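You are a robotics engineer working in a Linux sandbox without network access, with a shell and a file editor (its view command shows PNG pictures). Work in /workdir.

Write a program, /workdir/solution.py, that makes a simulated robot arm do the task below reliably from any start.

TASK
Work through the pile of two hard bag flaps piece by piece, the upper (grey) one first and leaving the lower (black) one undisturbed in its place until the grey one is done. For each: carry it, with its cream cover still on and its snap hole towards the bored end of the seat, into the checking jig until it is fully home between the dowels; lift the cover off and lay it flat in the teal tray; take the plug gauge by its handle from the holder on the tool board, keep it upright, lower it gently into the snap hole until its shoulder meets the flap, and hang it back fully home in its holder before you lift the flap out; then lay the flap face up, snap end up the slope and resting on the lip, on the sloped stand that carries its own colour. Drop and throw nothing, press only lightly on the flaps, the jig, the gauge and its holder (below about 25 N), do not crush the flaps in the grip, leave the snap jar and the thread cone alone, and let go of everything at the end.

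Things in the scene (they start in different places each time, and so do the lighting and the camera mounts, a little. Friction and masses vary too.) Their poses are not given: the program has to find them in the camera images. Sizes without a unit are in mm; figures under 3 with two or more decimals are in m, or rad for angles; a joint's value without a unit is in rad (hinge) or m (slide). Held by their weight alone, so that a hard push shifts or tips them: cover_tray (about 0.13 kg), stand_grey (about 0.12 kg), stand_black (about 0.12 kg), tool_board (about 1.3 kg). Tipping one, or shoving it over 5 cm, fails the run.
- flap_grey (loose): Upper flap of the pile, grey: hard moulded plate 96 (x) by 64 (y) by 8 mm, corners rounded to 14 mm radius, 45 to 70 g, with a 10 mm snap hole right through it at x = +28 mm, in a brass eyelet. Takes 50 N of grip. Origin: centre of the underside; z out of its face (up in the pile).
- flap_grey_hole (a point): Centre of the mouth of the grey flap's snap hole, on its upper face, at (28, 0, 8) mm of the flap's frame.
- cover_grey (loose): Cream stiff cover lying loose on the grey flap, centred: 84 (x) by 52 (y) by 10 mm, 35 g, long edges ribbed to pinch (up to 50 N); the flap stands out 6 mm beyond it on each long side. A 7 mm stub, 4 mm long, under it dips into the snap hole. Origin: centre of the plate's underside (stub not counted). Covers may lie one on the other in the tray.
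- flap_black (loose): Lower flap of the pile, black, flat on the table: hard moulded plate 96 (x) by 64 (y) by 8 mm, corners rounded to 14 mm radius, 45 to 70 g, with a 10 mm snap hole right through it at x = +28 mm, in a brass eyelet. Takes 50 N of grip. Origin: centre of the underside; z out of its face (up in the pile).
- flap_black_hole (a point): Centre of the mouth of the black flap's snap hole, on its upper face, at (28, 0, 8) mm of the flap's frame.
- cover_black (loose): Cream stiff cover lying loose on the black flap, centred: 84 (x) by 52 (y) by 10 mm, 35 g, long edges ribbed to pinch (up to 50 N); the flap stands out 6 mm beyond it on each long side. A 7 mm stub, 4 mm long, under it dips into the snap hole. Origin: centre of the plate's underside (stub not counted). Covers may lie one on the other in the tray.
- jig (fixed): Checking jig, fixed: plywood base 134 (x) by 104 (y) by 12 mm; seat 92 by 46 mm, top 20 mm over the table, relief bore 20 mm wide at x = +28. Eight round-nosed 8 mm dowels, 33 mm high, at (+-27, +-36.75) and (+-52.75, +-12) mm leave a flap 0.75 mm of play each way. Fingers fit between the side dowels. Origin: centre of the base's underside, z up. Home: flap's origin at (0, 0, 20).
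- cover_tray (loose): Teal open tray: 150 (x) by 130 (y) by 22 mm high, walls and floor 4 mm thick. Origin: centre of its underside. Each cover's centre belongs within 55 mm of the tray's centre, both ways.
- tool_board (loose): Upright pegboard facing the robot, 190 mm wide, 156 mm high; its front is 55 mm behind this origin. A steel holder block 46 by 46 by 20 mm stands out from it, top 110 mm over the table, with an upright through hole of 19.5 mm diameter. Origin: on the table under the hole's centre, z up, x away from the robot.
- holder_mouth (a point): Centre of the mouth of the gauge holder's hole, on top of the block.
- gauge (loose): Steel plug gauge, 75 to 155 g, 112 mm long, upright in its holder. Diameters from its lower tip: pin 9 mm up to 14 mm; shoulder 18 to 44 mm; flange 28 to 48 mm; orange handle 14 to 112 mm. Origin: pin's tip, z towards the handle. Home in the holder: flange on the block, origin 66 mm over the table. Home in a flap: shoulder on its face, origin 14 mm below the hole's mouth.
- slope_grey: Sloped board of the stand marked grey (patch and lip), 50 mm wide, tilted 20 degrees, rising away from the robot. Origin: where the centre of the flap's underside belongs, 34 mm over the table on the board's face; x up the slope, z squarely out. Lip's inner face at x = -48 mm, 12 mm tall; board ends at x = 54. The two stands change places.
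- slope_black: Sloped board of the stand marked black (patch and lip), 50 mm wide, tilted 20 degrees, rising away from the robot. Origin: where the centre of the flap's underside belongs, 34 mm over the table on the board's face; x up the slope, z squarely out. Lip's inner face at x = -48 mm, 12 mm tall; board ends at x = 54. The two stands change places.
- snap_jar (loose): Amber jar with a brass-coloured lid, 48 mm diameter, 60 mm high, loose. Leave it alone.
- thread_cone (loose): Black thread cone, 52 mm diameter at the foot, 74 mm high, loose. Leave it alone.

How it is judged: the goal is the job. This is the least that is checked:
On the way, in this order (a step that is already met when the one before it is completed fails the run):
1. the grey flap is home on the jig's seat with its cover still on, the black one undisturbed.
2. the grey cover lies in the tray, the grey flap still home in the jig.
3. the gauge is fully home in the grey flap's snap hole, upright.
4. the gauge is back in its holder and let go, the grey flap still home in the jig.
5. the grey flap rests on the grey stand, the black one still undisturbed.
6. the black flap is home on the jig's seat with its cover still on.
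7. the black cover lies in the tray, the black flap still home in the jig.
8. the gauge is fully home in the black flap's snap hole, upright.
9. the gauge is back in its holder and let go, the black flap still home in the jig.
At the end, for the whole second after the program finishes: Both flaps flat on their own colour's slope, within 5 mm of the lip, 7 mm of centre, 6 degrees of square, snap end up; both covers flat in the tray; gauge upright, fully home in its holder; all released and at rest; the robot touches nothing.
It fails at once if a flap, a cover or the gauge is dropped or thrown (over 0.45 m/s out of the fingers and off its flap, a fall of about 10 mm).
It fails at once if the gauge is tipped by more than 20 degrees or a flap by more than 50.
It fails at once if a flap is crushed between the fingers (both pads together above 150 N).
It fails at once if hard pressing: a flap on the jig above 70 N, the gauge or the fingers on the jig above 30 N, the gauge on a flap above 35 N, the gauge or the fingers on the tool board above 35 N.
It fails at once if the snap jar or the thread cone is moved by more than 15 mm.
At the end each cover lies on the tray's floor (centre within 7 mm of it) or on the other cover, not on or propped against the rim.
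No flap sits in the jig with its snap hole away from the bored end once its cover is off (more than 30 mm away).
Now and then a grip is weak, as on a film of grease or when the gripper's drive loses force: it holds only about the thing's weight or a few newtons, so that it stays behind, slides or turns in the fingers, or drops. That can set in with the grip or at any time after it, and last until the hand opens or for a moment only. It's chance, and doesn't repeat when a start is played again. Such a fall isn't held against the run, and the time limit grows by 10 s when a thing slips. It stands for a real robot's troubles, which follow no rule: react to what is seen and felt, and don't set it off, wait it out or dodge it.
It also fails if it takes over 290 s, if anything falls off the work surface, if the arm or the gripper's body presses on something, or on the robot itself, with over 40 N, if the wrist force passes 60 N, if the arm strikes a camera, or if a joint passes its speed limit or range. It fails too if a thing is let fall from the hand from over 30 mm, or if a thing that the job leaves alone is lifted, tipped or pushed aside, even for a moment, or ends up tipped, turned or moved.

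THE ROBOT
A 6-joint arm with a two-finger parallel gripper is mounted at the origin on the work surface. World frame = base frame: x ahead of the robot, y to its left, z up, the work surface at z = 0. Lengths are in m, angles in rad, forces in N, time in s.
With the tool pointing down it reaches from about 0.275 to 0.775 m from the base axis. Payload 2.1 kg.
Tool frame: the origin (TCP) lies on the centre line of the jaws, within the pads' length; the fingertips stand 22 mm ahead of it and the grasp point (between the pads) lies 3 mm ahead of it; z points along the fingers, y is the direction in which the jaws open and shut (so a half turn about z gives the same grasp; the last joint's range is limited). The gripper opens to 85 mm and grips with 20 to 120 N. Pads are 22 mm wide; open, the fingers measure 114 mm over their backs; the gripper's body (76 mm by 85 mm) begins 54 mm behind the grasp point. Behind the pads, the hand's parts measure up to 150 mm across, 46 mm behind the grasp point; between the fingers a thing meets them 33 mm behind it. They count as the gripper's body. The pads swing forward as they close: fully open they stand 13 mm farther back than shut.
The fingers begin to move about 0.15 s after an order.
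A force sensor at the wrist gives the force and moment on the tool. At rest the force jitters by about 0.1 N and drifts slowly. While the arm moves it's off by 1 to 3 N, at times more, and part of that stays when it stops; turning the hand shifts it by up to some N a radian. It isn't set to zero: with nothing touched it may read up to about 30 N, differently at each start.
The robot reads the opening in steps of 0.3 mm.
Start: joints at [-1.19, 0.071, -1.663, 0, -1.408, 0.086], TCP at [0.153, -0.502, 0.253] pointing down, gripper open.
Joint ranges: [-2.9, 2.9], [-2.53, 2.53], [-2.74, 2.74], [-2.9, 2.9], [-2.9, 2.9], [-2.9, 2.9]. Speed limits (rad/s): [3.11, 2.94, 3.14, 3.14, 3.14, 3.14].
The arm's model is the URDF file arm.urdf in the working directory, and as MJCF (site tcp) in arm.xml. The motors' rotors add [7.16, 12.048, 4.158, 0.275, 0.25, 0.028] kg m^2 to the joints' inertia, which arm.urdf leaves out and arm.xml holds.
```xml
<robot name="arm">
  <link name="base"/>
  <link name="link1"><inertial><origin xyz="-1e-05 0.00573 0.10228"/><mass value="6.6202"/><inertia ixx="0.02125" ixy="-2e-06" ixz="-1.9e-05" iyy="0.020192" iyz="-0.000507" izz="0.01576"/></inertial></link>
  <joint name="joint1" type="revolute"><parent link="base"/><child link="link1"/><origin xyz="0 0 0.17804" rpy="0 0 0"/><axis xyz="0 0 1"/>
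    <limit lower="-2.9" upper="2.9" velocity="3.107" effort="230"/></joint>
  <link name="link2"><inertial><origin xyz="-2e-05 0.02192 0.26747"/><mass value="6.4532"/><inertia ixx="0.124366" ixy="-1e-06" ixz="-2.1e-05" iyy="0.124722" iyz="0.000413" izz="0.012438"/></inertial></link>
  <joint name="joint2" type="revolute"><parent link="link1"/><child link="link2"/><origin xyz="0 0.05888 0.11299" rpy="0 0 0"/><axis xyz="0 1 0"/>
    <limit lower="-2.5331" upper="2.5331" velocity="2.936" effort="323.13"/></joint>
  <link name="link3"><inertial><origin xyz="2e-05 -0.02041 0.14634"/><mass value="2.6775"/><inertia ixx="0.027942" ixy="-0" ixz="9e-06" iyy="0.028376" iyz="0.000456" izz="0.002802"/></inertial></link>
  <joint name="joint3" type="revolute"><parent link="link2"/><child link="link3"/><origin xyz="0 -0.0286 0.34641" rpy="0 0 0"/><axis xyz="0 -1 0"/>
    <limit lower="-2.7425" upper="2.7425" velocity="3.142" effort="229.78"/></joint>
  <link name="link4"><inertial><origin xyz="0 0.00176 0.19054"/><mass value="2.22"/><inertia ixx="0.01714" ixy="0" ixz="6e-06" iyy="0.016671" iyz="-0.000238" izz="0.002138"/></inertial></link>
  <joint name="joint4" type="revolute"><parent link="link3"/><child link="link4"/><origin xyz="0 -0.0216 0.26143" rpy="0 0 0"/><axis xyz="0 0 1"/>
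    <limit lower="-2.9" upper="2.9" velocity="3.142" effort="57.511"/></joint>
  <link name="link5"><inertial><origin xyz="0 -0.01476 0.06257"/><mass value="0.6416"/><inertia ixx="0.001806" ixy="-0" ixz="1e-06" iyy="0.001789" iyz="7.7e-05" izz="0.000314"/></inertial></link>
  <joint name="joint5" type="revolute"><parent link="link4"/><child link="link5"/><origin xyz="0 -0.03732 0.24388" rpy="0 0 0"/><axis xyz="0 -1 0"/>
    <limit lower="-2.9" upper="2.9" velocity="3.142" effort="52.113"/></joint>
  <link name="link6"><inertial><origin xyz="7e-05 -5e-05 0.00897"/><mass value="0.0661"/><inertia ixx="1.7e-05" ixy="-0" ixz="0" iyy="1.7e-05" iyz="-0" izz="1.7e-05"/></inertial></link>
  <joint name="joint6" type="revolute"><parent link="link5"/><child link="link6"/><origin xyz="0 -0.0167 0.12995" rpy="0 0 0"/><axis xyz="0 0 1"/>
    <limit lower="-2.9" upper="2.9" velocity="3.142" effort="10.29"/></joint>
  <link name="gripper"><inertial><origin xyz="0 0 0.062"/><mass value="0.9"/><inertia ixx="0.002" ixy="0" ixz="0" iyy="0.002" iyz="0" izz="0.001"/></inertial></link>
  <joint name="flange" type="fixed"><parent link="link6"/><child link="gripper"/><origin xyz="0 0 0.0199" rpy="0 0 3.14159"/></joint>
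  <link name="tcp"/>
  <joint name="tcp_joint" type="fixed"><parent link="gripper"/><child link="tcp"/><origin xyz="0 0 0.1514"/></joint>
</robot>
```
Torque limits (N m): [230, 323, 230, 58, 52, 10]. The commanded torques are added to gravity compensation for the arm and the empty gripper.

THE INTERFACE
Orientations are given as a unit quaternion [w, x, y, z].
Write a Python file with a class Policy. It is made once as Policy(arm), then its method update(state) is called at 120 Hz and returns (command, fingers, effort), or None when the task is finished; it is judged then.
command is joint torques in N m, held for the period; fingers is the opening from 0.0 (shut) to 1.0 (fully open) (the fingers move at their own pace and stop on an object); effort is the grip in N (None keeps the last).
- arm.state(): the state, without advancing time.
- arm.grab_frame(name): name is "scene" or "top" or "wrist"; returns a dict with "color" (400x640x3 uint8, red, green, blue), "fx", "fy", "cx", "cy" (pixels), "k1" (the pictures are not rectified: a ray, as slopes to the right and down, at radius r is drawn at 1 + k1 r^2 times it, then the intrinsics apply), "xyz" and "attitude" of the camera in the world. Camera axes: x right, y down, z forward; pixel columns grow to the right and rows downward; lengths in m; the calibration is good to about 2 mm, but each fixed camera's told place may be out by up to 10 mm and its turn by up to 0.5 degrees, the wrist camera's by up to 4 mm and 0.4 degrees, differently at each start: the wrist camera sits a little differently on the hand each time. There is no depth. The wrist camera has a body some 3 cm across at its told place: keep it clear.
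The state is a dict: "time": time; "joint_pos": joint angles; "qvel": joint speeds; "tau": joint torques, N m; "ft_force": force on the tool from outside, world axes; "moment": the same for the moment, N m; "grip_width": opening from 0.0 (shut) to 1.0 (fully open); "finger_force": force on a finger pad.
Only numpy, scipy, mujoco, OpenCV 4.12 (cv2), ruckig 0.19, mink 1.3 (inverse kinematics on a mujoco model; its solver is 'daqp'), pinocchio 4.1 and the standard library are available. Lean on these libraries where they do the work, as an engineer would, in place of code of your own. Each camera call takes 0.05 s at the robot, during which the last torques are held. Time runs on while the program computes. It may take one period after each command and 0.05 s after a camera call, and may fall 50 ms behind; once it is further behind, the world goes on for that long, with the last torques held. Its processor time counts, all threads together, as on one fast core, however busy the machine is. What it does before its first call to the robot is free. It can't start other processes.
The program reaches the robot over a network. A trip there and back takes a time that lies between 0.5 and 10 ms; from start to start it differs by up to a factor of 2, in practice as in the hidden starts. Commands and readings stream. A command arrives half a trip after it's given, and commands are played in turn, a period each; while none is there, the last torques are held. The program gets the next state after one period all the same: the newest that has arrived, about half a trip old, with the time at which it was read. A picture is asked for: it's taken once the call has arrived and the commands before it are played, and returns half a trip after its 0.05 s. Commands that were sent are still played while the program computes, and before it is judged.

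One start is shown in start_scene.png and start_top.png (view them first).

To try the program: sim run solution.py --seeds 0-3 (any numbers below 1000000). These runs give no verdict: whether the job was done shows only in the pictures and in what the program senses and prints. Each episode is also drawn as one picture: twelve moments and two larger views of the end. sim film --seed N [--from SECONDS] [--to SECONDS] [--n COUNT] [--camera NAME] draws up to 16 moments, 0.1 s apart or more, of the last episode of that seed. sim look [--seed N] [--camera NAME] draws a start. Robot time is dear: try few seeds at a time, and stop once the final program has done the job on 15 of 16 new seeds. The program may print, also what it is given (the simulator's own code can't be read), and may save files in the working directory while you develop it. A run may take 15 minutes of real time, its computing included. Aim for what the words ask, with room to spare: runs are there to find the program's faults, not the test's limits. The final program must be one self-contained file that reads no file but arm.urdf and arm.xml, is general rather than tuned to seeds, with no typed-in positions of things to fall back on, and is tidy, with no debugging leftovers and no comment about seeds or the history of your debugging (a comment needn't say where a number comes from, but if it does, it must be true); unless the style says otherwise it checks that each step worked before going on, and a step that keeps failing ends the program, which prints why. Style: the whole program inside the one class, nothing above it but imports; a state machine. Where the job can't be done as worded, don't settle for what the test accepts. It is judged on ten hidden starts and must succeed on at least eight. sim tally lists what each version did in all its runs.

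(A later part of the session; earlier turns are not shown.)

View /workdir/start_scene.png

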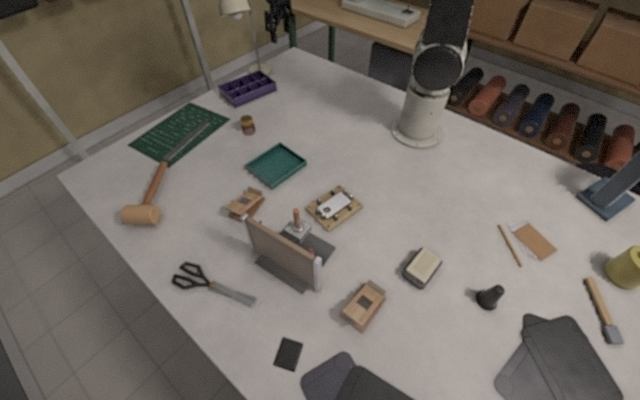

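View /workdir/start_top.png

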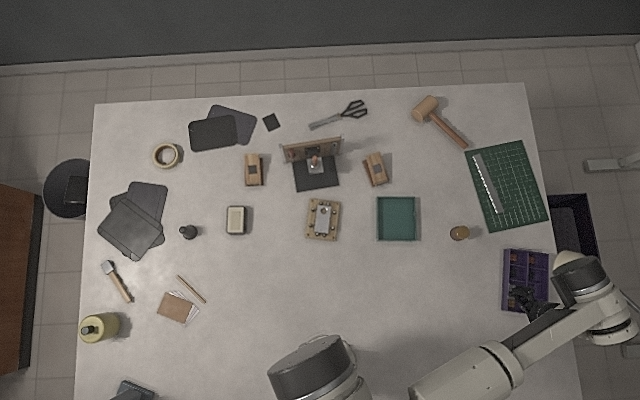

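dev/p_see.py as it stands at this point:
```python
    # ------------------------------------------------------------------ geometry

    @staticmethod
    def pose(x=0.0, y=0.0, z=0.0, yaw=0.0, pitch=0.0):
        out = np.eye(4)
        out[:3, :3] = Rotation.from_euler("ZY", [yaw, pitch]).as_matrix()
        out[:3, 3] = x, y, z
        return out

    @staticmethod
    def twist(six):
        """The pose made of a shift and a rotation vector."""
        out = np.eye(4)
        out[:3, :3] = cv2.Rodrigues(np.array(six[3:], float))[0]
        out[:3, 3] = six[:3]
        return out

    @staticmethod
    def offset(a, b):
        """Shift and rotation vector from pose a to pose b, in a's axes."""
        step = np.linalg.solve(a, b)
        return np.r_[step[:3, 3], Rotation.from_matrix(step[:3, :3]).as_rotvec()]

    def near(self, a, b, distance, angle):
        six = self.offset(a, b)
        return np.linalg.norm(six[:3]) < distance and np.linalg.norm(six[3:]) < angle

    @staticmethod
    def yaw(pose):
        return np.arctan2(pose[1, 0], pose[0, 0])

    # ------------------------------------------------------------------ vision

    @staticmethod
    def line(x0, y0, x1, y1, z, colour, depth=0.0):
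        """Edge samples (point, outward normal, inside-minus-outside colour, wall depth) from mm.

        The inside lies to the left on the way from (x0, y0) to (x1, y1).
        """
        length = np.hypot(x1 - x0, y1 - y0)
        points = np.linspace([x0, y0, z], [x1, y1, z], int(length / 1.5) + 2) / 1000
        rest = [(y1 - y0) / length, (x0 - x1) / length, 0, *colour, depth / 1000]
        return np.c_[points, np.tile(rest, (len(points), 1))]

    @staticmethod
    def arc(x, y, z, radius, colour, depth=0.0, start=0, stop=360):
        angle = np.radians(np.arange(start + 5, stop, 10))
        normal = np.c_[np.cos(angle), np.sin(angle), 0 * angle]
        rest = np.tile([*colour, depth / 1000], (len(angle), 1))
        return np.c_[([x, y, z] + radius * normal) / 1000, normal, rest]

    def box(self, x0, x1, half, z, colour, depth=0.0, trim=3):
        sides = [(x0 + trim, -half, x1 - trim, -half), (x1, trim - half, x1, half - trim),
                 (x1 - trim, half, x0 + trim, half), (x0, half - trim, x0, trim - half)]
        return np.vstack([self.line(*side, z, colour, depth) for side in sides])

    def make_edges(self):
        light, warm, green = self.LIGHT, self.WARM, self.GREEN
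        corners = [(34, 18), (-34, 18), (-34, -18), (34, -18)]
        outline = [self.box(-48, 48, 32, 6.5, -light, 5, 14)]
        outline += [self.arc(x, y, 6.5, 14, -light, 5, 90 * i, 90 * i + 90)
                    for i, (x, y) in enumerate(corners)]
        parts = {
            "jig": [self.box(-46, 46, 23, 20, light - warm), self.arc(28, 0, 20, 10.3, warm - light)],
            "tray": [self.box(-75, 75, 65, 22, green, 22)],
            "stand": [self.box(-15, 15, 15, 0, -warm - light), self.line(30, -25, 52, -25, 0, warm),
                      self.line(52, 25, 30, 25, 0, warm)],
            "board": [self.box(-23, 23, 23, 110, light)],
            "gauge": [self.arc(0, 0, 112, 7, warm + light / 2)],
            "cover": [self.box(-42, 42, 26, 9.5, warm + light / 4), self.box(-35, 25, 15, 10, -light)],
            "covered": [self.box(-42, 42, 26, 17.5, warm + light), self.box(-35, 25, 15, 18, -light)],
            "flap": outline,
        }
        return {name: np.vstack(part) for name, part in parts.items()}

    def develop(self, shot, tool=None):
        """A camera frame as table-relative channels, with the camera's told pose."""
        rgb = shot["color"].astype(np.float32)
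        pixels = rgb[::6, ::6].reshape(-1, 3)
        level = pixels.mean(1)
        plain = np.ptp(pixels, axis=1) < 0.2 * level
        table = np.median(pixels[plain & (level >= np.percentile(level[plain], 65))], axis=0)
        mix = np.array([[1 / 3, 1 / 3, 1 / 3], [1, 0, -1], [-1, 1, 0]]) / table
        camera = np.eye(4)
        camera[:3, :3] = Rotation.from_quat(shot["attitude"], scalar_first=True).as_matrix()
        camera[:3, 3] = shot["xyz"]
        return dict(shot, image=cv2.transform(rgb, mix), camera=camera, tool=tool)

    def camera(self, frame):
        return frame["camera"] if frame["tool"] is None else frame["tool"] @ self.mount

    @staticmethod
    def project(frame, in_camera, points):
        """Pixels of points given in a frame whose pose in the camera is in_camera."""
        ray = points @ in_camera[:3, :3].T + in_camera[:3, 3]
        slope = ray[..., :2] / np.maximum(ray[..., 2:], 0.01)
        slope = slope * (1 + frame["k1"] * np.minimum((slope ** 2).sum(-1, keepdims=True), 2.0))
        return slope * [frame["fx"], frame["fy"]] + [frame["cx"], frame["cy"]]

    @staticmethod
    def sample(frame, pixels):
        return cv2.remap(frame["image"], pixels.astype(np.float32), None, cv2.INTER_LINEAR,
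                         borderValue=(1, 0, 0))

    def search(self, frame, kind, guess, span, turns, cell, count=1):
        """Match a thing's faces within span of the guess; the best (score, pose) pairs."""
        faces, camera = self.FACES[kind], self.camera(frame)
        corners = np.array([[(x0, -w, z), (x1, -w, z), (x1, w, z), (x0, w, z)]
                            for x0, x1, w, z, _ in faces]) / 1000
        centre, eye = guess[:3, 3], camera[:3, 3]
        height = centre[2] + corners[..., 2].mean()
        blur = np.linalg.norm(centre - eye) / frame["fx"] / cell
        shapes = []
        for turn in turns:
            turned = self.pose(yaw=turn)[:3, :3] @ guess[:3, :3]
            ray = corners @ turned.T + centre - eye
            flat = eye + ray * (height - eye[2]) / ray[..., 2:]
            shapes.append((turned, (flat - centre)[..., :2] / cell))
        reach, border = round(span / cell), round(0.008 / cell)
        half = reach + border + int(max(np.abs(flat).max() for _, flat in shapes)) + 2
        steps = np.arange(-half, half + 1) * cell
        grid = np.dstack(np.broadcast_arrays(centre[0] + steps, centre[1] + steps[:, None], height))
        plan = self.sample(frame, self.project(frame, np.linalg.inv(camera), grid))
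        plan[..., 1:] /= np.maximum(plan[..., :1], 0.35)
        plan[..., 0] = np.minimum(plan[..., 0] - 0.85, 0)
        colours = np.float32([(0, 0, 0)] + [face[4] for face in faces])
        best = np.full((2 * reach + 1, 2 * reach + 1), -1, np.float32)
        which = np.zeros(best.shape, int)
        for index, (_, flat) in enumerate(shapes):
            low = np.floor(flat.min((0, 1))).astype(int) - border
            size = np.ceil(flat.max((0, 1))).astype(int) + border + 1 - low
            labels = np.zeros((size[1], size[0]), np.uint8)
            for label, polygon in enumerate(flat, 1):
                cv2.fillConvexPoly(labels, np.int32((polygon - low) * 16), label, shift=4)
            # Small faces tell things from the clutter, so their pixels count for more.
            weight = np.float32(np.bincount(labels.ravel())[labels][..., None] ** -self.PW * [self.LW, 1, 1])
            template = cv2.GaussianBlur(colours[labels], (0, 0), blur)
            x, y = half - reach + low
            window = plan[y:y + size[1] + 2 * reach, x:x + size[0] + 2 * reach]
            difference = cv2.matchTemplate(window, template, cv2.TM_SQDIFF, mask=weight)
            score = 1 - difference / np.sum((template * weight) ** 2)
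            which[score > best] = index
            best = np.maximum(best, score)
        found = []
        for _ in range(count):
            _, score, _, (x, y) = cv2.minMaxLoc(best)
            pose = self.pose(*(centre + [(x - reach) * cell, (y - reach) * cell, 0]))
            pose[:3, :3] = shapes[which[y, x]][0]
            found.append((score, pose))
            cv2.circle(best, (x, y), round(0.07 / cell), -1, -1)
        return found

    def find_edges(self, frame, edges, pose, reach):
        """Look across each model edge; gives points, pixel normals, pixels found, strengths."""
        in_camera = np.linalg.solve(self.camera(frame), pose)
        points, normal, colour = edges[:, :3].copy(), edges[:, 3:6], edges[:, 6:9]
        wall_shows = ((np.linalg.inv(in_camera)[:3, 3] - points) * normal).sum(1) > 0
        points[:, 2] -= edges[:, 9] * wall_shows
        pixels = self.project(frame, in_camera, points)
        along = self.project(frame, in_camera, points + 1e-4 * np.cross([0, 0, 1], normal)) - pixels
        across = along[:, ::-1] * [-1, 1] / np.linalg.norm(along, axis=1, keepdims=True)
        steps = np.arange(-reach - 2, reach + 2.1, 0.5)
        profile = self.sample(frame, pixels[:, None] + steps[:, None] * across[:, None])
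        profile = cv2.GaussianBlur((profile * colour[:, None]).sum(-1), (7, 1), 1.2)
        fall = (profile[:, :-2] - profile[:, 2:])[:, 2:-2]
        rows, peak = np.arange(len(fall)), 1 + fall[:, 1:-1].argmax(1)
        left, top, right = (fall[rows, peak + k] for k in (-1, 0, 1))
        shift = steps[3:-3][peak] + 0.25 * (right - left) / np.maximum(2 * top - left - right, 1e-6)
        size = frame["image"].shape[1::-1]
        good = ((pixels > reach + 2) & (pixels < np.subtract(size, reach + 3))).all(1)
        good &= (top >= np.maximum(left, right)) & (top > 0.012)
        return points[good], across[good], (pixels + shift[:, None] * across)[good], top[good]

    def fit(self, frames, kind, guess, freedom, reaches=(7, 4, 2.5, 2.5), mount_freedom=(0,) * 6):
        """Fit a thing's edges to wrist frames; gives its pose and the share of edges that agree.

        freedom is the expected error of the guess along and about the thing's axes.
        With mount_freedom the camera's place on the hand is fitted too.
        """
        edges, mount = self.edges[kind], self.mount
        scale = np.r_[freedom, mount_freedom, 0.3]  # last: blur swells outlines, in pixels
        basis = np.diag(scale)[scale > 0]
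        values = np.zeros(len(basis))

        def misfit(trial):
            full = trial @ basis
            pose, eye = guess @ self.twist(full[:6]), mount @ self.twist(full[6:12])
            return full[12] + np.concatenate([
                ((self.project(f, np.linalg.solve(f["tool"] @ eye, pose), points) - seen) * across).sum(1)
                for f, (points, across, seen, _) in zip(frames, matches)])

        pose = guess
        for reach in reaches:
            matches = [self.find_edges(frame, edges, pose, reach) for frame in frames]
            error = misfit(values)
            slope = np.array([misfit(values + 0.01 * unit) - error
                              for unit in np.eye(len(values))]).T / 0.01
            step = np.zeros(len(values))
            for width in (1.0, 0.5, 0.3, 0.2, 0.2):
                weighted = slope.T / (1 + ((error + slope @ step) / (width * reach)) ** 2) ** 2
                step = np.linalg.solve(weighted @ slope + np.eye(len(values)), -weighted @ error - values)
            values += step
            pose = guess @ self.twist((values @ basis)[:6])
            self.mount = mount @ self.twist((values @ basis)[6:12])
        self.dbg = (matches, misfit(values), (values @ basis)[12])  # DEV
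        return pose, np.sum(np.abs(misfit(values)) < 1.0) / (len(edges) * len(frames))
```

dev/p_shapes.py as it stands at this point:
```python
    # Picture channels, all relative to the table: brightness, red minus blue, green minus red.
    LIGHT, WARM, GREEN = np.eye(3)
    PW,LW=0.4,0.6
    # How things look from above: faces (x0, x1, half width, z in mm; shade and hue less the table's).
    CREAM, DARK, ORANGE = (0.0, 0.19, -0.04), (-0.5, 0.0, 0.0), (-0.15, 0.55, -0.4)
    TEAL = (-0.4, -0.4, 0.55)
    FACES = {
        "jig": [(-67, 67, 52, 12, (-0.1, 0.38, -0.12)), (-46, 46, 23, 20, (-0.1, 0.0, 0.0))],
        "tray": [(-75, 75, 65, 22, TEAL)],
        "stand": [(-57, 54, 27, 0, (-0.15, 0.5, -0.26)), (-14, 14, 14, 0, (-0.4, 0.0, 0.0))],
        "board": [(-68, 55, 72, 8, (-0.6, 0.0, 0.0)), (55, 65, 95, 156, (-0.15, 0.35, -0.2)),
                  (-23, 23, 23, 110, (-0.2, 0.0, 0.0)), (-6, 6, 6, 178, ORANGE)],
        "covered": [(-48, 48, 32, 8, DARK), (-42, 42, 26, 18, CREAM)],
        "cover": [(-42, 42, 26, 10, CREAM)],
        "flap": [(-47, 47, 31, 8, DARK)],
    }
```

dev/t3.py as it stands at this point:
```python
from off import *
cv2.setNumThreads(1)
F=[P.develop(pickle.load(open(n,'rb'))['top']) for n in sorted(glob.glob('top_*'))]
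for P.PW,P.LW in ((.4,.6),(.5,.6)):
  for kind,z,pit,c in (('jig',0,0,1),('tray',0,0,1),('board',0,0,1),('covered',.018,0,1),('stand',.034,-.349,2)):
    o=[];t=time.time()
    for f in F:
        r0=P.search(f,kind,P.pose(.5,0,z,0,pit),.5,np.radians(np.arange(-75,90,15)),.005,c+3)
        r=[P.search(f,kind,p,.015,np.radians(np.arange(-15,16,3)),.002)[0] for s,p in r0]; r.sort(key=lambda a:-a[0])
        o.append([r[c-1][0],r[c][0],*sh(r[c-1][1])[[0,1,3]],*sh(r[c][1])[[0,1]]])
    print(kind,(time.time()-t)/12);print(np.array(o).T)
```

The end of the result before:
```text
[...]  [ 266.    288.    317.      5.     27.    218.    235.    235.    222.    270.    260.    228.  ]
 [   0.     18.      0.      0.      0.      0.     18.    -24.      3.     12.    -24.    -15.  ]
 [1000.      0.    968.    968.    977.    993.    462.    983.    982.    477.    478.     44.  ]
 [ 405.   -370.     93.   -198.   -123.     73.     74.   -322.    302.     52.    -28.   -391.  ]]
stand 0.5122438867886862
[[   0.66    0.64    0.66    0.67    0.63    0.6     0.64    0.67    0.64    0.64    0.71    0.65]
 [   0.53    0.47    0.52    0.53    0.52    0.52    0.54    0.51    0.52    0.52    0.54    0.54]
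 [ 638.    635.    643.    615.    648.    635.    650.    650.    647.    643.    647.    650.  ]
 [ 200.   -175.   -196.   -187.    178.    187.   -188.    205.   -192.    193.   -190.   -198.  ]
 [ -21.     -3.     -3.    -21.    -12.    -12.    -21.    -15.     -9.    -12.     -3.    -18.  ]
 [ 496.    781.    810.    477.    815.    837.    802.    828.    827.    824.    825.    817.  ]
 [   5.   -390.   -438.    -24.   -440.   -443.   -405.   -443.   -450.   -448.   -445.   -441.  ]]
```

```bash
cd /workdir/dev; python3 - <<'E'
s=open('p_see.py').read()
s=s.replace("        found = []\n","""        radius = np.linalg.norm(grid[half - reach:half + reach + 1, half - reach:half + reach + 1, :2], axis=2)
        best[(radius < self.REACH[0]) | (radius > self.REACH[1])] = -1
        found = []
""")
s=s.replace("""                cv2.fillConvexPoly(labels, np.int32((polygon - low) * 16), label, shift=4)""","""                inward = polygon.mean(0) - polygon  # the fill includes its outline
                polygon = polygon + 0.7 * inward / np.linalg.norm(inward, axis=1, keepdims=True)
                cv2.fillConvexPoly(labels, np.int32((polygon - low) * 16), label, shift=4)""")
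open('p_see.py','w').write(s)
s=open('p_shapes.py').read()
s=s.replace("PW,LW=0.4,0.6","PW,LW=0.4,0.6\n    REACH = 0.275, 0.775").replace("(-48, 48, 32, 8, DARK), (-42","(-50, 50, 34, 8, DARK), (-42")
open('p_shapes.py','w').write(s)
E
sed -i 's/((.4,.6),(.5,.6))/((.4,.6),(.4,.9))/; s/print(np.array(o).T)/print(np.array(o).T[[0,1,3,4]])/' t3.py; python3 t3.py
```

```text
jig 0.5764224529266357
[[  0.75   0.52   0.68   0.71   0.6    0.71   0.62   0.67   0.66   0.55   0.66   0.6 ]
 [  0.31   0.2    0.27   0.3    0.25   0.29   0.29   0.28   0.29   0.23   0.31   0.3 ]
 [ -2.     3.    28.   -23.    23.    -3.    32.    15.     7.    13.    -2.    18.  ]
 [ 15.    -9.    12.     6.    -3.    15.    -6.    12.    -6.    -9.     6.   -12.  ]]
tray 0.527546226978302
[[   0.85    0.84    0.85    0.85    0.82    0.85    0.85    0.86    0.87    0.85    0.65    0.78]
 [   0.49    0.51    0.5     0.49    0.51    0.5     0.51    0.47    0.49    0.48    0.39    0.45]
 [-245.   -252.   -267.   -232.   -238.   -257.   -258.   -262.   -247.   -250.   -248.   -270.  ]
 [  -9.      9.      6.     18.      0.     -6.     -9.    -18.    -18.     15.     -3.     -9.  ]]
board 0.7786518534024557
[[  0.63   0.6    0.59   0.61   0.55   0.59   0.55   0.66   0.61   0.66   0.68   0.67]
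 [  0.41   0.31   0.29   0.35   0.29   0.3    0.32   0.33   0.39   0.36   0.42   0.43]
 [  5.    12.     7.     2.    17.    22.    27.     8.   -17.   -11.    18.   -10.  ]
 [ -9.     9.     0.    -3.     3.    -3.     6.     3.     6.    -9.     3.     3.  ]]
covered 0.37183984120686847
[[  0.55   0.68   0.5    0.45   0.5    0.56   0.4    0.48   0.48   0.5    0.69   0.61]
 [  0.39   0.22   0.33   0.18   0.16   0.41   0.25   0.28   0.36   0.28   0.35   0.37]
 [270.   288.   246.   247.   265.   238.   238.   235.   225.   273.   262.   230.  ]
 [-12.    18.   -18.   -21.   -12.   -18.    12.   -21.     0.    12.   -18.   -12.  ]]
stand 0.4431619842847188
[[   0.69    0.69    0.68    0.69    0.67    0.65    0.67    0.7     0.66    0.67    0.72    0.68]
 [   0.57    0.48    0.56    0.53    0.55    0.55    0.54    0.47    0.58    0.53    0.58    0.57]
 [ 200.   -175.   -197.   -187.    178.    187.   -188.    205.   -192.    191.   -190.   -198.  ]
 [ -18.      6.      6.    -21.    -18.    -12.    -24.    -18.     -9.    -12.     -3.    -18.  ]]
jig 0.5770235459009806
[[  0.64   0.27   0.58   0.59   0.43   0.61   0.53   0.56   0.54   0.42   0.58   0.53]
 [  0.26   0.18   0.23   0.26   0.2    0.27   0.26   0.24   0.25   0.2    0.28   0.27]
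 [ -2.     3.    28.   -23.    23.    -3.    30.    13.     6.    13.    -2.    18.  ]
 [ 15.    -6.    15.     6.    -3.    15.    -6.    12.    -6.    -9.     6.   -12.  ]]
tray 0.5638894637425741
[[   0.84    0.84    0.85    0.85    0.81    0.85    0.85    0.87    0.86    0.85    0.68    0.79]
 [   0.47    0.52    0.49    0.48    0.51    0.49    0.5     0.46    0.48    0.46    0.41    0.45]
 [-245.   -252.   -267.   -232.   -238.   -257.   -258.   -262.   -247.   -250.   -248.   -270.  ]
 [  -9.      9.      6.     18.      0.     -6.     -9.    -18.    -18.     15.      0.     -9.  ]]
board 0.5435049732526144
[[  0.61   0.58   0.56   0.57   0.52   0.55   0.54   0.63   0.58   0.63   0.66   0.65]
 [  0.47   0.36   0.4    0.43   0.39   0.34   0.4    0.43   0.36   0.37   0.47   0.47]
 [  5.    13.     7.     2.    17.    22.    27.     8.   -15.   -12.    20.   -10.  ]
 [ -9.     9.     0.    -3.     6.    -3.     9.     3.     6.    -9.     6.    -3.  ]]
covered 0.38166316350301105
[[   0.51    0.65    0.46    0.39    0.43    0.51    0.38    0.45    0.31    0.47    0.67    0.61]
 [   0.36    0.2     0.25    0.24    0.12    0.39    0.3     0.27    0.27    0.21    0.34    0.29]
 [ 270.    288.    248.    247.    265.    240.    238.    235.   -492.    273.    262.    230.  ]
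 [ -12.     18.    -18.    -21.    -12.    -18.     12.    -21.      0.     12.    -18.    -12.  ]]
stand 0.45999056100845337
[[   0.61    0.63    0.59    0.6     0.58    0.56    0.61    0.63    0.58    0.6     0.68    0.62]
 [   0.58    0.51    0.58    0.53    0.56    0.56    0.53    0.45    0.55    0.55    0.58    0.57]
 [ 200.   -175.   -195.   -187.    180.    475.   -188.    205.    465.    193.   -190.   -198.  ]
 [ -18.     -3.      6.    -21.    -18.     51.    -27.    -18.     48.    -12.     -3.    -24.  ]]
```

```bash
cd /workdir/dev; python3 - <<'E'
s=open('p_see.py').read()
s=s.replace("-self.PW * [self.LW, 1, 1]","-0.4 * [0.6, 1, 1]")
open('p_see.py','w').write(s)
s=open('p_shapes.py').read()
s=s.replace("    PW,LW=0.4,0.6\n    REACH = 0.275, 0.775\n","\n").replace('''        "cover":''','''        "gauge": [(-14, 14, 14, 48, (-0.2, 0.0, 0.0)), (-6.5, 6.5, 6.5, 112, ORANGE)],
        "cover":''')
open('p_shapes.py','w').write(s)
E
cat > p_head.py <<'E'
import cv2
import mujoco
import numpy as np
from scipy.spatial.transform import Rotation


class Policy:
    """Checks two bag flaps in a jig with a plug gauge and lays them on their stands.

    A state machine: each state is a generator method that yields once per control period.
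    It ends when its step is seen to have worked, and raises Fault otherwise.
    Poses are 4x4 matrices; units are SI unless mm is said.
    """

    class Fault(Exception):
        """A step did not work."""

    # state: (next state, state to go back to if it fails and the hand is empty)
    STATES = {
        "survey": ("calibrate", "survey"),
        "calibrate": ("locate_fixtures", "calibrate"),
        "locate_fixtures": ("fetch_flap", "locate_fixtures"),
        "fetch_flap": ("seat_flap", "fetch_flap"),
        "seat_flap": ("fetch_cover", "fetch_flap"),
        "fetch_cover": ("stow_cover", "fetch_cover"),
        "stow_cover": ("find_hole", "fetch_cover"),
        "find_hole": ("fetch_gauge", "find_hole"),
        "fetch_gauge": ("plug_hole", "fetch_gauge"),
        "plug_hole": ("hang_gauge", "fetch_gauge"),
        "hang_gauge": ("unload_flap", "fetch_gauge"),
        "unload_flap": ("shelve_flap", "unload_flap"),
        "shelve_flap": ("next_piece", "unload_flap"),
        "next_piece": ("fetch_flap", "next_piece"),
    }
    TRIES = 4

    PERIOD = 1 / 120
    REACH = 0.275, 0.775
    DOWN = np.diag([1.0, -1.0, -1.0, 1.0])
    SLOPE = np.radians(20)

    # Joint servo: natural frequency, dry and viscous friction, error that calls for all the dry friction.
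    OMEGA = np.array([20, 20, 20, 22, 22, 26.0])
    DRY = np.array([1.5, 2.8, 2.0, 0.47, 0.36, 0.085])
    VISCOUS = np.array([1.5, 2.5, 2.0, 0.3, 0.26, 0.15])
    SLACK = np.array([0.15, 0.15, 0.2, 0.4, 0.4, 1.0]) / 1000

    # kind: (width between the pads, grip force, fingertips' height over the thing's origin)
    GRIPS = {"covered": (0.064, 35, -0.004), "flap": (0.064, 35, -0.004),
             "cover": (0.052, 25, 0.002), "gauge": (0.014, 60, 0.070)}

    # How far a guessed pose may be out, along and about the thing's axes.
    LEVEL = (0.005, 0.005, 0, 0, 0, 0.1)
    FREE = (0.005, 0.005, 0.005, 0.1, 0.1, 0.1)
    PINCHED = (0.003, 0.001, 0.003, 0.003, 0.05, 0.005)

E
cat > p_run.py <<'E'
    def __init__(self, arm):
        cv2.setNumThreads(1)
        self.model = mujoco.MjModel.from_xml_path("arm.xml")
        self.model.opt.gravity[:] = 0
        self.data = mujoco.MjData(self.model)
        self.edges = self.make_edges()
        self.arm = arm
        self.now = arm.state()

        self.joints = np.array(self.now["joint_pos"])
        self.speeds, self.accels, self.integral = np.zeros((3, 6))
        self.target = self.forward(self.joints)
        self.parked = True
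        self.force = np.array(self.now["ft_force"])
        self.opening, self.effort = 0.085, 20

        self.mount = None      # the wrist camera in the tool frame
        self.candidates = {}   # kind: rough poses from the top camera, best first
        self.at = {}           # kind: last known pose
        self.stands = {}       # colour: pose of the slope
        self.holding = None    # kind of the thing in the hand
        self.held = None       # its pose in the tool frame
        self.pieces = ["grey", "black"]
        self.gauged = False

        self.failures = {}
        self.enter("survey")

    def enter(self, state):
        self.state, self.step = state, getattr(self, state)()

    def update(self, state):
        self.now = state
        self.force = self.force + 0.5 * (state["ft_force"] - self.force)
        try:
            next(self.step)
        except StopIteration:
            if not self.pieces:
                print(f"Done after {state['time']:.0f} s.")
                return None
            self.enter(self.STATES[self.state][0])
        except self.Fault as fault:
            self.halt()
            print(f"{state['time']:.1f} s, {self.pieces[0]} flap, {self.state}: {fault}")
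            self.failures[self.state] = self.failures.get(self.state, 0) + 1
            if self.failures[self.state] >= self.TRIES:
                print(f"Giving up: {self.state} failed {self.TRIES} times.")
                return None
            self.enter(self.state if self.holding else self.STATES[self.state][1])
        return self.torques(), self.opening / 0.085, self.effort

    # ------------------------------------------------------------------ states

    def survey(self):
        """Rough places of everything, from the top camera."""
        frame = self.develop(self.arm.grab_frame("top"))
        middle = np.mean(self.REACH)
        for kind, height, pitch, turn in (("jig", 0, 0, 75), ("tray", 0, 0, 75), ("board", 0, 0, 45),
                                          ("stand", 0.034, -self.SLOPE, 45), ("covered", 0.018, 0, 75)):
            rough = self.search(frame, kind, self.pose(middle, 0, height, 0, pitch), middle,
                                self.turns(turn, 15), 0.005, 4)
            found = [self.search(frame, kind, pose, 0.014, self.turns(12, 3), 0.002)[0] for _, pose in rough]
            self.candidates[kind] = [pose for score, pose in sorted(found, key=lambda hit: -hit[0]) if score > 0.15]
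            if not self.candidates[kind]:
                raise self.Fault(f"the top camera shows no {kind}")
            yield

    def calibrate(self):
        """The jig's pose and the wrist camera's true place, from views all around the jig."""
        rough = self.candidates["jig"][0]
        frames = []
        for yaw, height, ahead, aside in ((0, 0.34, 0.06, -0.16), (-1.5, 0.21, 0.03, 0), (0, 0.19, 0.025, 0),
                                          (1.5, 0.21, 0.03, 0), (0, 0.34, 0.06, 0.16), (0, 0.34, 0.13, 0)):
            frames.append((yield from self.look(self.pose(*rough[:3, 3], yaw), height, ahead, aside)))
        rough = self.search(frames[2], "jig", rough, 0.03, self.turns(12, 2), 0.0015)[0][1]
        rough, _ = self.fit_either_way(frames[2:3], "jig", rough, self.LEVEL)
        self.at["jig"], share = self.fit(frames, "jig", rough, self.LEVEL, (20, 12, 7, 4, 2.5, 2.5),
                                         (0.004,) * 3 + (0.007,) * 3)
        if share < 0.6:
            self.mount = None
            raise self.Fault("the views of the jig do not agree")
        self.seat = self.at["jig"] @ self.pose(z=0.020)

    def locate_fixtures(self):
        """Close looks at the gauge in its holder, the stands, the tray and the pile."""
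        self.candidates["gauge"] = [board @ self.pose(z=0.066) for board in self.candidates["board"]]
        (self.holder, _), = yield from self.confirm("gauge", 0.27, 0.005)
        self.at["gauge"] = self.holder
        stands = yield from self.confirm("stand", 0.305, 0.03, 2)
        stands.sort(key=lambda stand: self.colour(stand[1], stand[0], 0, 0.010)[0]
                    / self.colour(stand[1], stand[0], 0.035, 0.010)[0])
        self.stands = {"black": stands[0][0], "grey": stands[1][0]}
        (self.at["tray"], _), = yield from self.confirm("tray", 0.34, 0.05)
        (self.at["covered"], _), = yield from self.confirm("covered", 0.21, 0.035)
        self.pile = self.at["covered"]

    def fetch_flap(self):
        yield from self.fetch("covered")

    def seat_flap(self):
        yield from self.carry(self.seat, 0.022)
        yield from self.insert(self.seat, 0.015, 5.0)
        yield from self.release(0.012)
        yield from self.verify("covered", self.seat, 0.003, 0.06)
        self.at["cover"] = self.at["covered"] @ self.pose(z=0.008)
        self.at["flap"] = self.seat

    def fetch_cover(self):
        yield from self.fetch("cover")

    def stow_cover(self):
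        """The covers lie side by side across the tray, each resting on its stub and one end."""
        side = 1 if self.pieces[0] == "grey" else -1
        berth = self.at["tray"] @ self.pose(0.0325 * side, 0, 0.0064, -np.pi / 2, -np.arctan(4 / 70))
        yield from self.carry(berth, 0.038)
        yield from self.insert(berth, 0.005, 3.0)
        yield from self.release(0.004)
        yield from self.verify("cover", berth, 0.008, 0.12)

    def find_hole(self):
        yield from self.verify("flap", self.seat, 0.0025, 0.06)

    def fetch_gauge(self):
        yield from self.fetch("gauge")

    def plug_hole(self):
        if not self.gauged:
            x, y, _ = (self.at["flap"] @ self.pose(x=0.028))[:3, 3]
            home = self.pose(x, y, 0.014, self.yaw(self.holder))
            yield from self.carry(home, 0.024)
            yield from self.insert(home, 0.017, 4.0)
            self.gauged = True

    def hang_gauge(self):
        yield from self.carry(self.holder, 0.056)
        yield from self.insert(self.holder, 0.033, 4.0)
        yield from self.release(0.025)
        yield from self.verify("gauge", self.holder, 0.003, 0.1)

    def unload_flap(self):
        yield from self.fetch("flap")

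    def shelve_flap(self):
        slope = self.stands[self.pieces[0]]
        porch = self.pose(*slope[:3, 3], self.yaw(slope)) @ self.pose(-0.12, 0, 0.018)
        yield from self.move(porch @ np.linalg.inv(self.held))
        clear_of_lip = slope @ self.pose(x=0.002)
        yield from self.move(clear_of_lip @ self.pose(z=0.02) @ np.linalg.inv(self.held))
        yield from self.check_grip()
        yield from self.move(clear_of_lip @ self.pose(z=0.004) @ np.linalg.inv(self.held), 0.04)
        yield from self.insert(slope, 0.003, 2.5)
        yield from self.release(0.010)
        yield from self.verify("flap", slope, 0.004, 0.08)

    def next_piece(self):
        self.pieces.pop(0)
        self.at["covered"] = self.pile @ self.pose(z=-0.018)
        self.gauged, self.failures = False, {}
        yield

    # ------------------------------------------------------------------ looking

    @staticmethod
    def turns(most, step):
        return np.radians(np.arange(-most, most + 1, step))

    def snap(self):
        """A wrist picture at rest. Joint friction holds the parked arm while the program computes."""
        yield from self.settle(0.001)
        self.parked = True
        yield from self.wait(0.04)
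        frame = self.develop(self.arm.grab_frame("wrist"), self.tool())
        if self.mount is None:
            self.mount = np.linalg.solve(frame["tool"], frame["camera"])
        yield
        return frame

    def look(self, pose, height, ahead, aside=0.0):
        """A wrist picture with the camera so far above, ahead of and to the left of a pose."""
        eye = self.pose(*pose[:3, 3], self.yaw(pose)) @ self.pose(ahead, aside, height) @ self.DOWN
        if self.mount is None:
            yield from self.snap()
        yield from self.travel(eye @ self.pose(*-self.mount[:3, 3]))
        return (yield from self.snap())

    def colour(self, frame, pose, x, half):
        """Mean colour of a small square on a thing's x axis."""
        steps = np.linspace(-half, half, 9)
        grid = np.dstack(np.broadcast_arrays(x + steps, steps[:, None], 0))
        in_camera = np.linalg.solve(self.camera(frame), pose)
        return self.sample(frame, self.project(frame, in_camera, grid)).mean((0, 1))

    def fit_either_way(self, frames, kind, guess, freedom):
        fits = [self.fit(frames, kind, guess @ self.pose(yaw=turn), freedom) for turn in (0, np.pi)]
        return max(fits, key=lambda fit: fit[1])

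    def confirm(self, kind, height, ahead, count=1):
        """Visit the top camera's candidates until enough are real; gives (pose, frame) pairs."""
        found = []
        for rough in self.candidates[kind]:
            frame = yield from self.look(rough, height, ahead)
            turns = self.turns(0 if kind == "gauge" else 15, 3)
            rough = self.search(frame, kind, rough, 0.03, turns, 0.001)[0][1]
            pose, share = self.fit([frame], kind, rough, self.LEVEL)
            if share > 0.55:
                found.append((pose, frame))
            if len(found) == count:
                return found
        raise self.Fault(f"the wrist camera finds no {kind}")

    def find(self, kind):
        guess = self.at[kind]
        if kind == "gauge":
            frame = yield from self.look(guess, 0.27, 0.0)
            turns = [0]
        else:
            frame = yield from self.look(guess, 0.2, 0.03)
            turns = self.turns(15, 3)
        rough = self.search(frame, kind, guess, 0.02, turns, 0.001)[0][1]
        pose, share = self.fit([frame], kind, rough, self.LEVEL)
        if share < 0.4:
            raise self.Fault(f"the {kind} is not to be seen")
        self.at[kind] = pose

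    def verify(self, kind, home, distance, angle):
        yield from self.find(kind)
        if not self.near(self.at[kind], home, distance, angle):
            raise self.Fault(f"the {kind} does not lie where it belongs")

    # ------------------------------------------------------------------ handling

    @staticmethod
    def fingertip(width):
        """How far the fingertips stand ahead of the TCP: the pads swing on 57.5 mm links."""
        return np.sqrt(0.0575 ** 2 - (width / 2 - 0.0057) ** 2) - 0.0352

    def fetch(self, kind):
        width, effort, tips = self.GRIPS[kind]
        self.opening = 0.085
        yield from self.find(kind)
        thing = self.at[kind]
        tips = max(tips, 0.0012 - thing[2, 3])
        grasp = thing @ self.pose(z=tips + self.fingertip(width)) @ self.DOWN
        self.opening = width + 0.014
        yield from self.travel(grasp @ self.pose(z=-0.05 if kind == "gauge" else -0.03))
        yield from self.move(grasp, 0.08)
        yield from self.settle()
        self.opening, self.effort = width - 0.007, effort
        yield from self.wait(0.7)
        if abs(self.now["grip_width"] * 0.085 - width) > 0.003:
            raise self.Fault(f"the fingers did not close on the {kind}")
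        self.holding, self.held = kind, np.linalg.solve(self.tool(), thing)
        yield from self.move(self.pose(z=0.056 if kind == "gauge" else max(0.022, 0.044 - thing[2, 3])) @ self.target, 0.08)
        yield from self.check_grip()

    def check_grip(self):
        frame = yield from self.snap()
        self.fit([frame], self.holding, frame["tool"] @ self.held, self.PINCHED)

    def carry(self, home, hover):
        goal = home @ self.pose(z=hover) @ np.linalg.inv(self.held)
        top = max(goal[2, 3], self.target[2, 3])
        yield from self.move(self.raised(self.target, top), 0.12)
        yield from self.move(self.raised(goal, top), 0.35)
        yield from self.move(goal, 0.2)
        yield from self.check_grip()

    def insert(self, home, start, force):
        goal = home @ np.linalg.inv(self.held)
        yield from self.move(home @ self.pose(z=start) @ np.linalg.inv(self.held), 0.06)
        yield from self.settle()
        yield from self.press(-home[:3, 2], start, force)
        left = self.offset(home, self.tool() @ self.held)
        print("left", (left * 1e3).round(2))  # DEV
        if abs(left[2]) > 0.002:
            raise self.Fault("it does not go home")

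    def release(self, gap):
        kind, self.holding = self.holding, None
        self.at[kind] = self.tool() @ self.held
        self.opening = self.GRIPS[kind][0] + gap
        yield from self.wait(0.55)
        yield from self.move(self.target @ self.pose(z=-0.05 if kind == "gauge" else -0.03), 0.12)
        self.opening = 0.085

    # ------------------------------------------------------------------ motion

    def wait(self, seconds):
        for _ in range(round(seconds / self.PERIOD)):
            yield

    def settle(self, distance=0.00015):
        calm = 0
        for _ in range(round(0.6 / self.PERIOD)):
            yield
            still = np.abs(self.now["qvel"]).max() < 0.005
            calm = calm + 1 if still and self.near(self.tool(), self.target, distance, 20 * distance) else 0
            if calm >= 5:
                return

    def raised(self, pose, height):
        return self.pose(z=max(0, height - pose[2, 3])) @ pose

    def travel(self, goal):
        """Take the empty hand to a pose, over the tool board if that is in the way."""
        board = self.candidates["board"][0]
        path = np.linspace(self.offset(board, self.target)[:2], self.offset(board, goal)[:2], 20)
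        height = 0.105 if np.linalg.norm(path[-1] - path[0]) > 0.1 else 0
        if np.any((path[:, 0] > -0.105) & (np.abs(path[:, 1]) < 0.19)):
            height = 0.21
        for pose in (self.raised(self.target, height), self.raised(goal, height), goal):
            yield from self.move(pose, 0.55)

    def move(self, goal, speed=0.35):
        """A straight minimum-jerk move that stops on a collision or when the load is lost."""
        start, rest = self.target, self.force
        six = self.offset(start, goal)
        distance, angle = np.linalg.norm(six[:3]), np.linalg.norm(six[3:])
        seconds = max(1.875 * distance / speed, angle, np.sqrt(3 * distance), np.sqrt(0.8 * angle),
                      np.cbrt(3 * distance))
        for u in np.linspace(0, 1, round(seconds / self.PERIOD) + 2)[1:]:
            self.steer(start @ self.twist(six * u ** 3 * (10 - 15 * u + 6 * u * u)))
            yield
            self.feel_grip()
            if np.linalg.norm(self.force - rest) > 15:
                raise self.Fault("the hand ran into something")
        self.halt()

    def press(self, direction, depth, force):
        """Feed slowly until something pushes back, giving way to sideways forces."""
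        rest, velocity, gone = self.force, np.zeros(3), 0.0
        while gone < depth + 0.004:
            load = self.force - rest
            if -load @ direction > force:
                break
            sideways = load - (load @ direction) * direction
            sideways *= max(0, 1 - 1.5 / max(np.linalg.norm(sideways), 1e-6))
            feed = 0.007 if min(gone, depth - gone) < 0.004 else 0.018
            feed *= np.clip(1.3 + load @ direction / force, 0.25, 1)
            velocity += 0.25 * (feed * direction + np.clip(0.001 * sideways, -0.004, 0.004) - velocity)
            gone += velocity @ direction * self.PERIOD
            self.steer(self.pose(*velocity * self.PERIOD) @ self.target)
            yield
            self.feel_grip()
        self.halt()
        yield from self.wait(0.1)

    def feel_grip(self):
        kind = self.holding
        if kind and self.now["grip_width"] * 0.085 < self.GRIPS[kind][0] - 0.004:
            self.at[kind], self.holding = self.tool() @ self.held, None
            raise self.Fault(f"the {kind} slipped out of the fingers")

    def forward(self, joints):
        self.data.qpos[:] = joints
        mujoco.mj_kinematics(self.model, self.data)
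        out = np.eye(4)
        out[:3, :3], out[:3, 3] = self.data.site_xmat[0].reshape(3, 3), self.data.site_xpos[0]
        return out

    def tool(self):
        return self.forward(self.now["joint_pos"])

    def steer(self, target):
        """Advance the joint reference by one period to a tool pose."""
        joints, jacobian = self.joints + self.speeds * self.PERIOD, np.zeros((6, 6))
        for _ in range(2):
            pose = self.forward(joints)
            mujoco.mj_comPos(self.model, self.data)
            mujoco.mj_jacSite(self.model, self.data, jacobian[:3], jacobian[3:], 0)
            error = self.offset(pose, target).reshape(2, 3) @ pose[:3, :3].T
            joints = joints + np.linalg.solve(jacobian, error.ravel())
        speeds = (joints - self.joints) / self.PERIOD
        if np.any(np.abs(joints) > self.model.jnt_range[:, 1] - 0.08) or np.abs(speeds).max() > 2.7:
            raise self.Fault("the pose is out of the arm's reach")
        self.accels = (speeds - self.speeds) / self.PERIOD
        self.joints, self.speeds, self.target, self.parked = joints, speeds, target, False

    def halt(self):
        self.speeds, self.accels = np.zeros((2, 6))

    def torques(self):
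        """Computed-torque servo with friction feed-forward; the readings are about 1.5 periods late."""
        if self.parked:
            self.integral = np.zeros(6)
            return np.zeros(6)
        lag = 1.5 * self.PERIOD
        error = self.joints - self.speeds * lag - self.now["joint_pos"]
        rate = self.speeds - self.accels * lag - self.now["qvel"]
        excess = error - np.clip(error, -self.SLACK / 4, self.SLACK / 4)
        self.integral = self.integral + (6 * excess - self.integral) * self.PERIOD
        self.data.qpos[:], self.data.qvel[:] = self.now["joint_pos"], self.speeds
        self.data.qacc[:] = self.accels + self.OMEGA ** 2 * (error + self.integral) + 1.5 * self.OMEGA * rate
        mujoco.mj_inverse(self.model, self.data)
        sliding = np.clip(self.speeds / 0.004 + error / self.SLACK, -1, 1)
        return self.data.qfrc_inverse + self.DRY * sliding + self.VISCOUS * self.speeds

E
cat p_head.py p_shapes.py p_run.py p_see.py > src.py
cat > wrap.py <<'E'

import pickle, traceback
np.set_printoptions(precision=2,suppress=True,linewidth=200)
Base=Policy
class Policy(Base):
    def __init__(s,arm):
        s.log=[];s.frames=[];s.ev=[];s.fits=[];s.key='x';s.nxt=60
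        Base.__init__(s,arm)
    def note(s,t): s.ev.append(f"{s.now['time']:.2f} {t}")
    def enter(s,st):
        s.note('== '+st); Base.enter(s,st)
    def develop(s,shot,tool=None):
        if not s.frames: s.key='%.5f'%shot['xyz'][0]; print('key',s.key)
        s.frames.append(dict(shot,tool=tool,t=s.now['time'],state=s.state,holding=s.holding,held=s.held))
        return dict(Base.develop(s,shot,tool),id=len(s.frames)-1)
    def fit(s,frames,kind,guess,*a,**k):
        p,sc=Base.fit(s,frames,kind,guess,*a,**k)
        ids=[f['id'] for f in frames]; s.fits.append((ids,kind,guess,p,sc))
        s.note(f"fit#{len(s.fits)-1} {ids} {kind} {sc:.2f} {np.r_[p[:3,3]*1e3,Rotation.from_matrix(p[:3,:3]).as_euler('ZYX',degrees=True)]} d {s.offset(guess,p)*1e3}")
        return p,sc
    def save(s):
        pickle.dump(dict(log=np.array(s.log),frames=s.frames,ev=s.ev,fits=s.fits,mount=s.mount,at=s.at,stands=s.stands),open(f'dev/run_{s.key}.pkl','wb'))
        open(f'dev/run_{s.key}.txt','w').write('\n'.join(s.ev)+'\n')
    def update(s,st):
        try: r=Base.update(s,st)
        except Exception: print(traceback.format_exc()); r=None
        s.log.append(np.r_[st['time'],s.tool()[:3,3],s.target[:3,3],st['ft_force'],st['grip_width']*85,st['finger_force'],st['joint_pos'],s.joints,r[0] if r else np.zeros(6),st['moment'],s.holding is not None])
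        if r is None: s.save()
        return r
E
cat > mk.sh <<'E'
cd /workdir; grep -v '# DEV' dev/src.py | sed -e :a -e '/^\n*$/{$d;N;ba' -e '}' > solution.py; cat dev/src.py dev/wrap.py > dev/dev.py
E
sed -i "s|^src=.*|exec(open('/workdir/dev/src.py').read())|" off.py
sh mk.sh; cd ..; time sim run dev/dev.py --seeds 1; cat dev/run_*.txt
```

```text
seed 1: ran (31.6 s, 0.63 s of it while the program computed)
  peaks (forces smoothed over 0.04 s; joint_speed as a share of its limit): {'wrist_N': 11.06, 'joint_speed': 0.75}
  printed:
    key 0.24586
    left [-0.05  0.03  3.5  -0.07  0.23 -0.42]
    24.1 s, grey flap, seat_flap: it does not go home
    left [-0.04  0.02  3.5  -0.09  0.2  -0.42]
    26.2 s, grey flap, seat_flap: it does not go home
    left [-0.02  0.03  3.54 -0.06  0.14 -0.43]
    28.2 s, grey flap, seat_flap: it does not go home
    left [-0.04  0.02  3.5  -0.08  0.21 -0.42]
    30.3 s, grey flap, seat_flap: it does not go home
    Giving up: seat_flap failed 4 times.
seed 1 drawn, picture: /workdir/pics/film_27_1.png
1 run
0.00 == survey
0.60 == calibrate
10.97 fit#0 [4] jig 0.97 [477.24  -7.85   0.   -10.26   0.     0.  ] d [ 1.28 -0.1   0.    0.    0.   12.98]
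10.97 fit#1 [4] jig 0.85 [477.25  -7.85   0.   169.74   0.     0.  ] d [-1.3   0.1   0.    0.   -0.   12.99]
10.97 fit#2 [2, 3, 4, 5, 6, 7] jig 0.96 [479.65 -11.91   0.   -10.36   0.     0.  ] d [ 3.09 -3.57  0.    0.    0.   -1.88]
10.97 == locate_fixtures
11.60 fit#3 [8] gauge 0.58 [618.58  -0.31  66.     9.01   0.     0.  ] d [-2.12  2.05  0.    0.    0.    0.16]
12.67 fit#4 [9] stand 0.77 [625.32 223.6   33.75  -1.08 -20.     0.37] d [ -0.72  -0.4    0.    -0.    -0.   -17.67]
14.24 fit#5 [10] stand 0.87 [ 641.68 -194.03   33.86    1.03  -19.99    0.67] d [ -0.4   -1.02   0.     0.     0.   -32.25]
15.24 fit#6 [11] tray 0.98 [ 460.78 -267.5     0.      8.63    0.      0.  ] d [ 0.85  0.38  0.    0.    0.   -6.54]
17.34 fit#7 [12] covered 0.91 [465.91 277.19  18.    18.01   0.     0.  ] d [-0.03  0.2   0.    0.    0.    0.15]
17.34 == fetch_flap
17.91 fit#8 [13] covered 0.91 [465.97 277.09  18.    18.07   0.     0.  ] d [ 0.03 -0.11  0.    0.    0.    0.99]
20.71 fit#9 [14] covered 0.51 [465.38 276.86  40.16  17.97   0.88  -0.01] d [-0.61 -0.04 -3.75 -0.12 15.35 -1.73]
20.71 == seat_flap
22.62 fit#10 [15] covered 0.58 [481.01 -12.23  38.23 -10.35  -0.07  -0.01] d [ 1.35 -0.14 -3.81 -0.17 -1.38  0.68]
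24.12 == seat_flap
24.68 fit#11 [16] covered 0.56 [480.94 -12.27  38.11 -10.37  -0.14  -0.01] d [ 1.37 -0.15 -3.86 -0.18 -2.46  0.43]
26.18 == seat_flap
26.75 fit#12 [17] covered 0.56 [480.89 -12.25  38.14 -10.33  -0.    -0.01] d [ 1.31 -0.15 -3.83 -0.16 -0.09  0.97]
28.23 == seat_flap
28.80 fit#13 [18] covered 0.57 [480.91 -12.26  38.16 -10.34  -0.05  -0.01] d [ 1.33 -0.15 -3.82 -0.15 -0.97  0.87]

real	2m11.504s
user	0m0.064s
sys	0m0.019s
```

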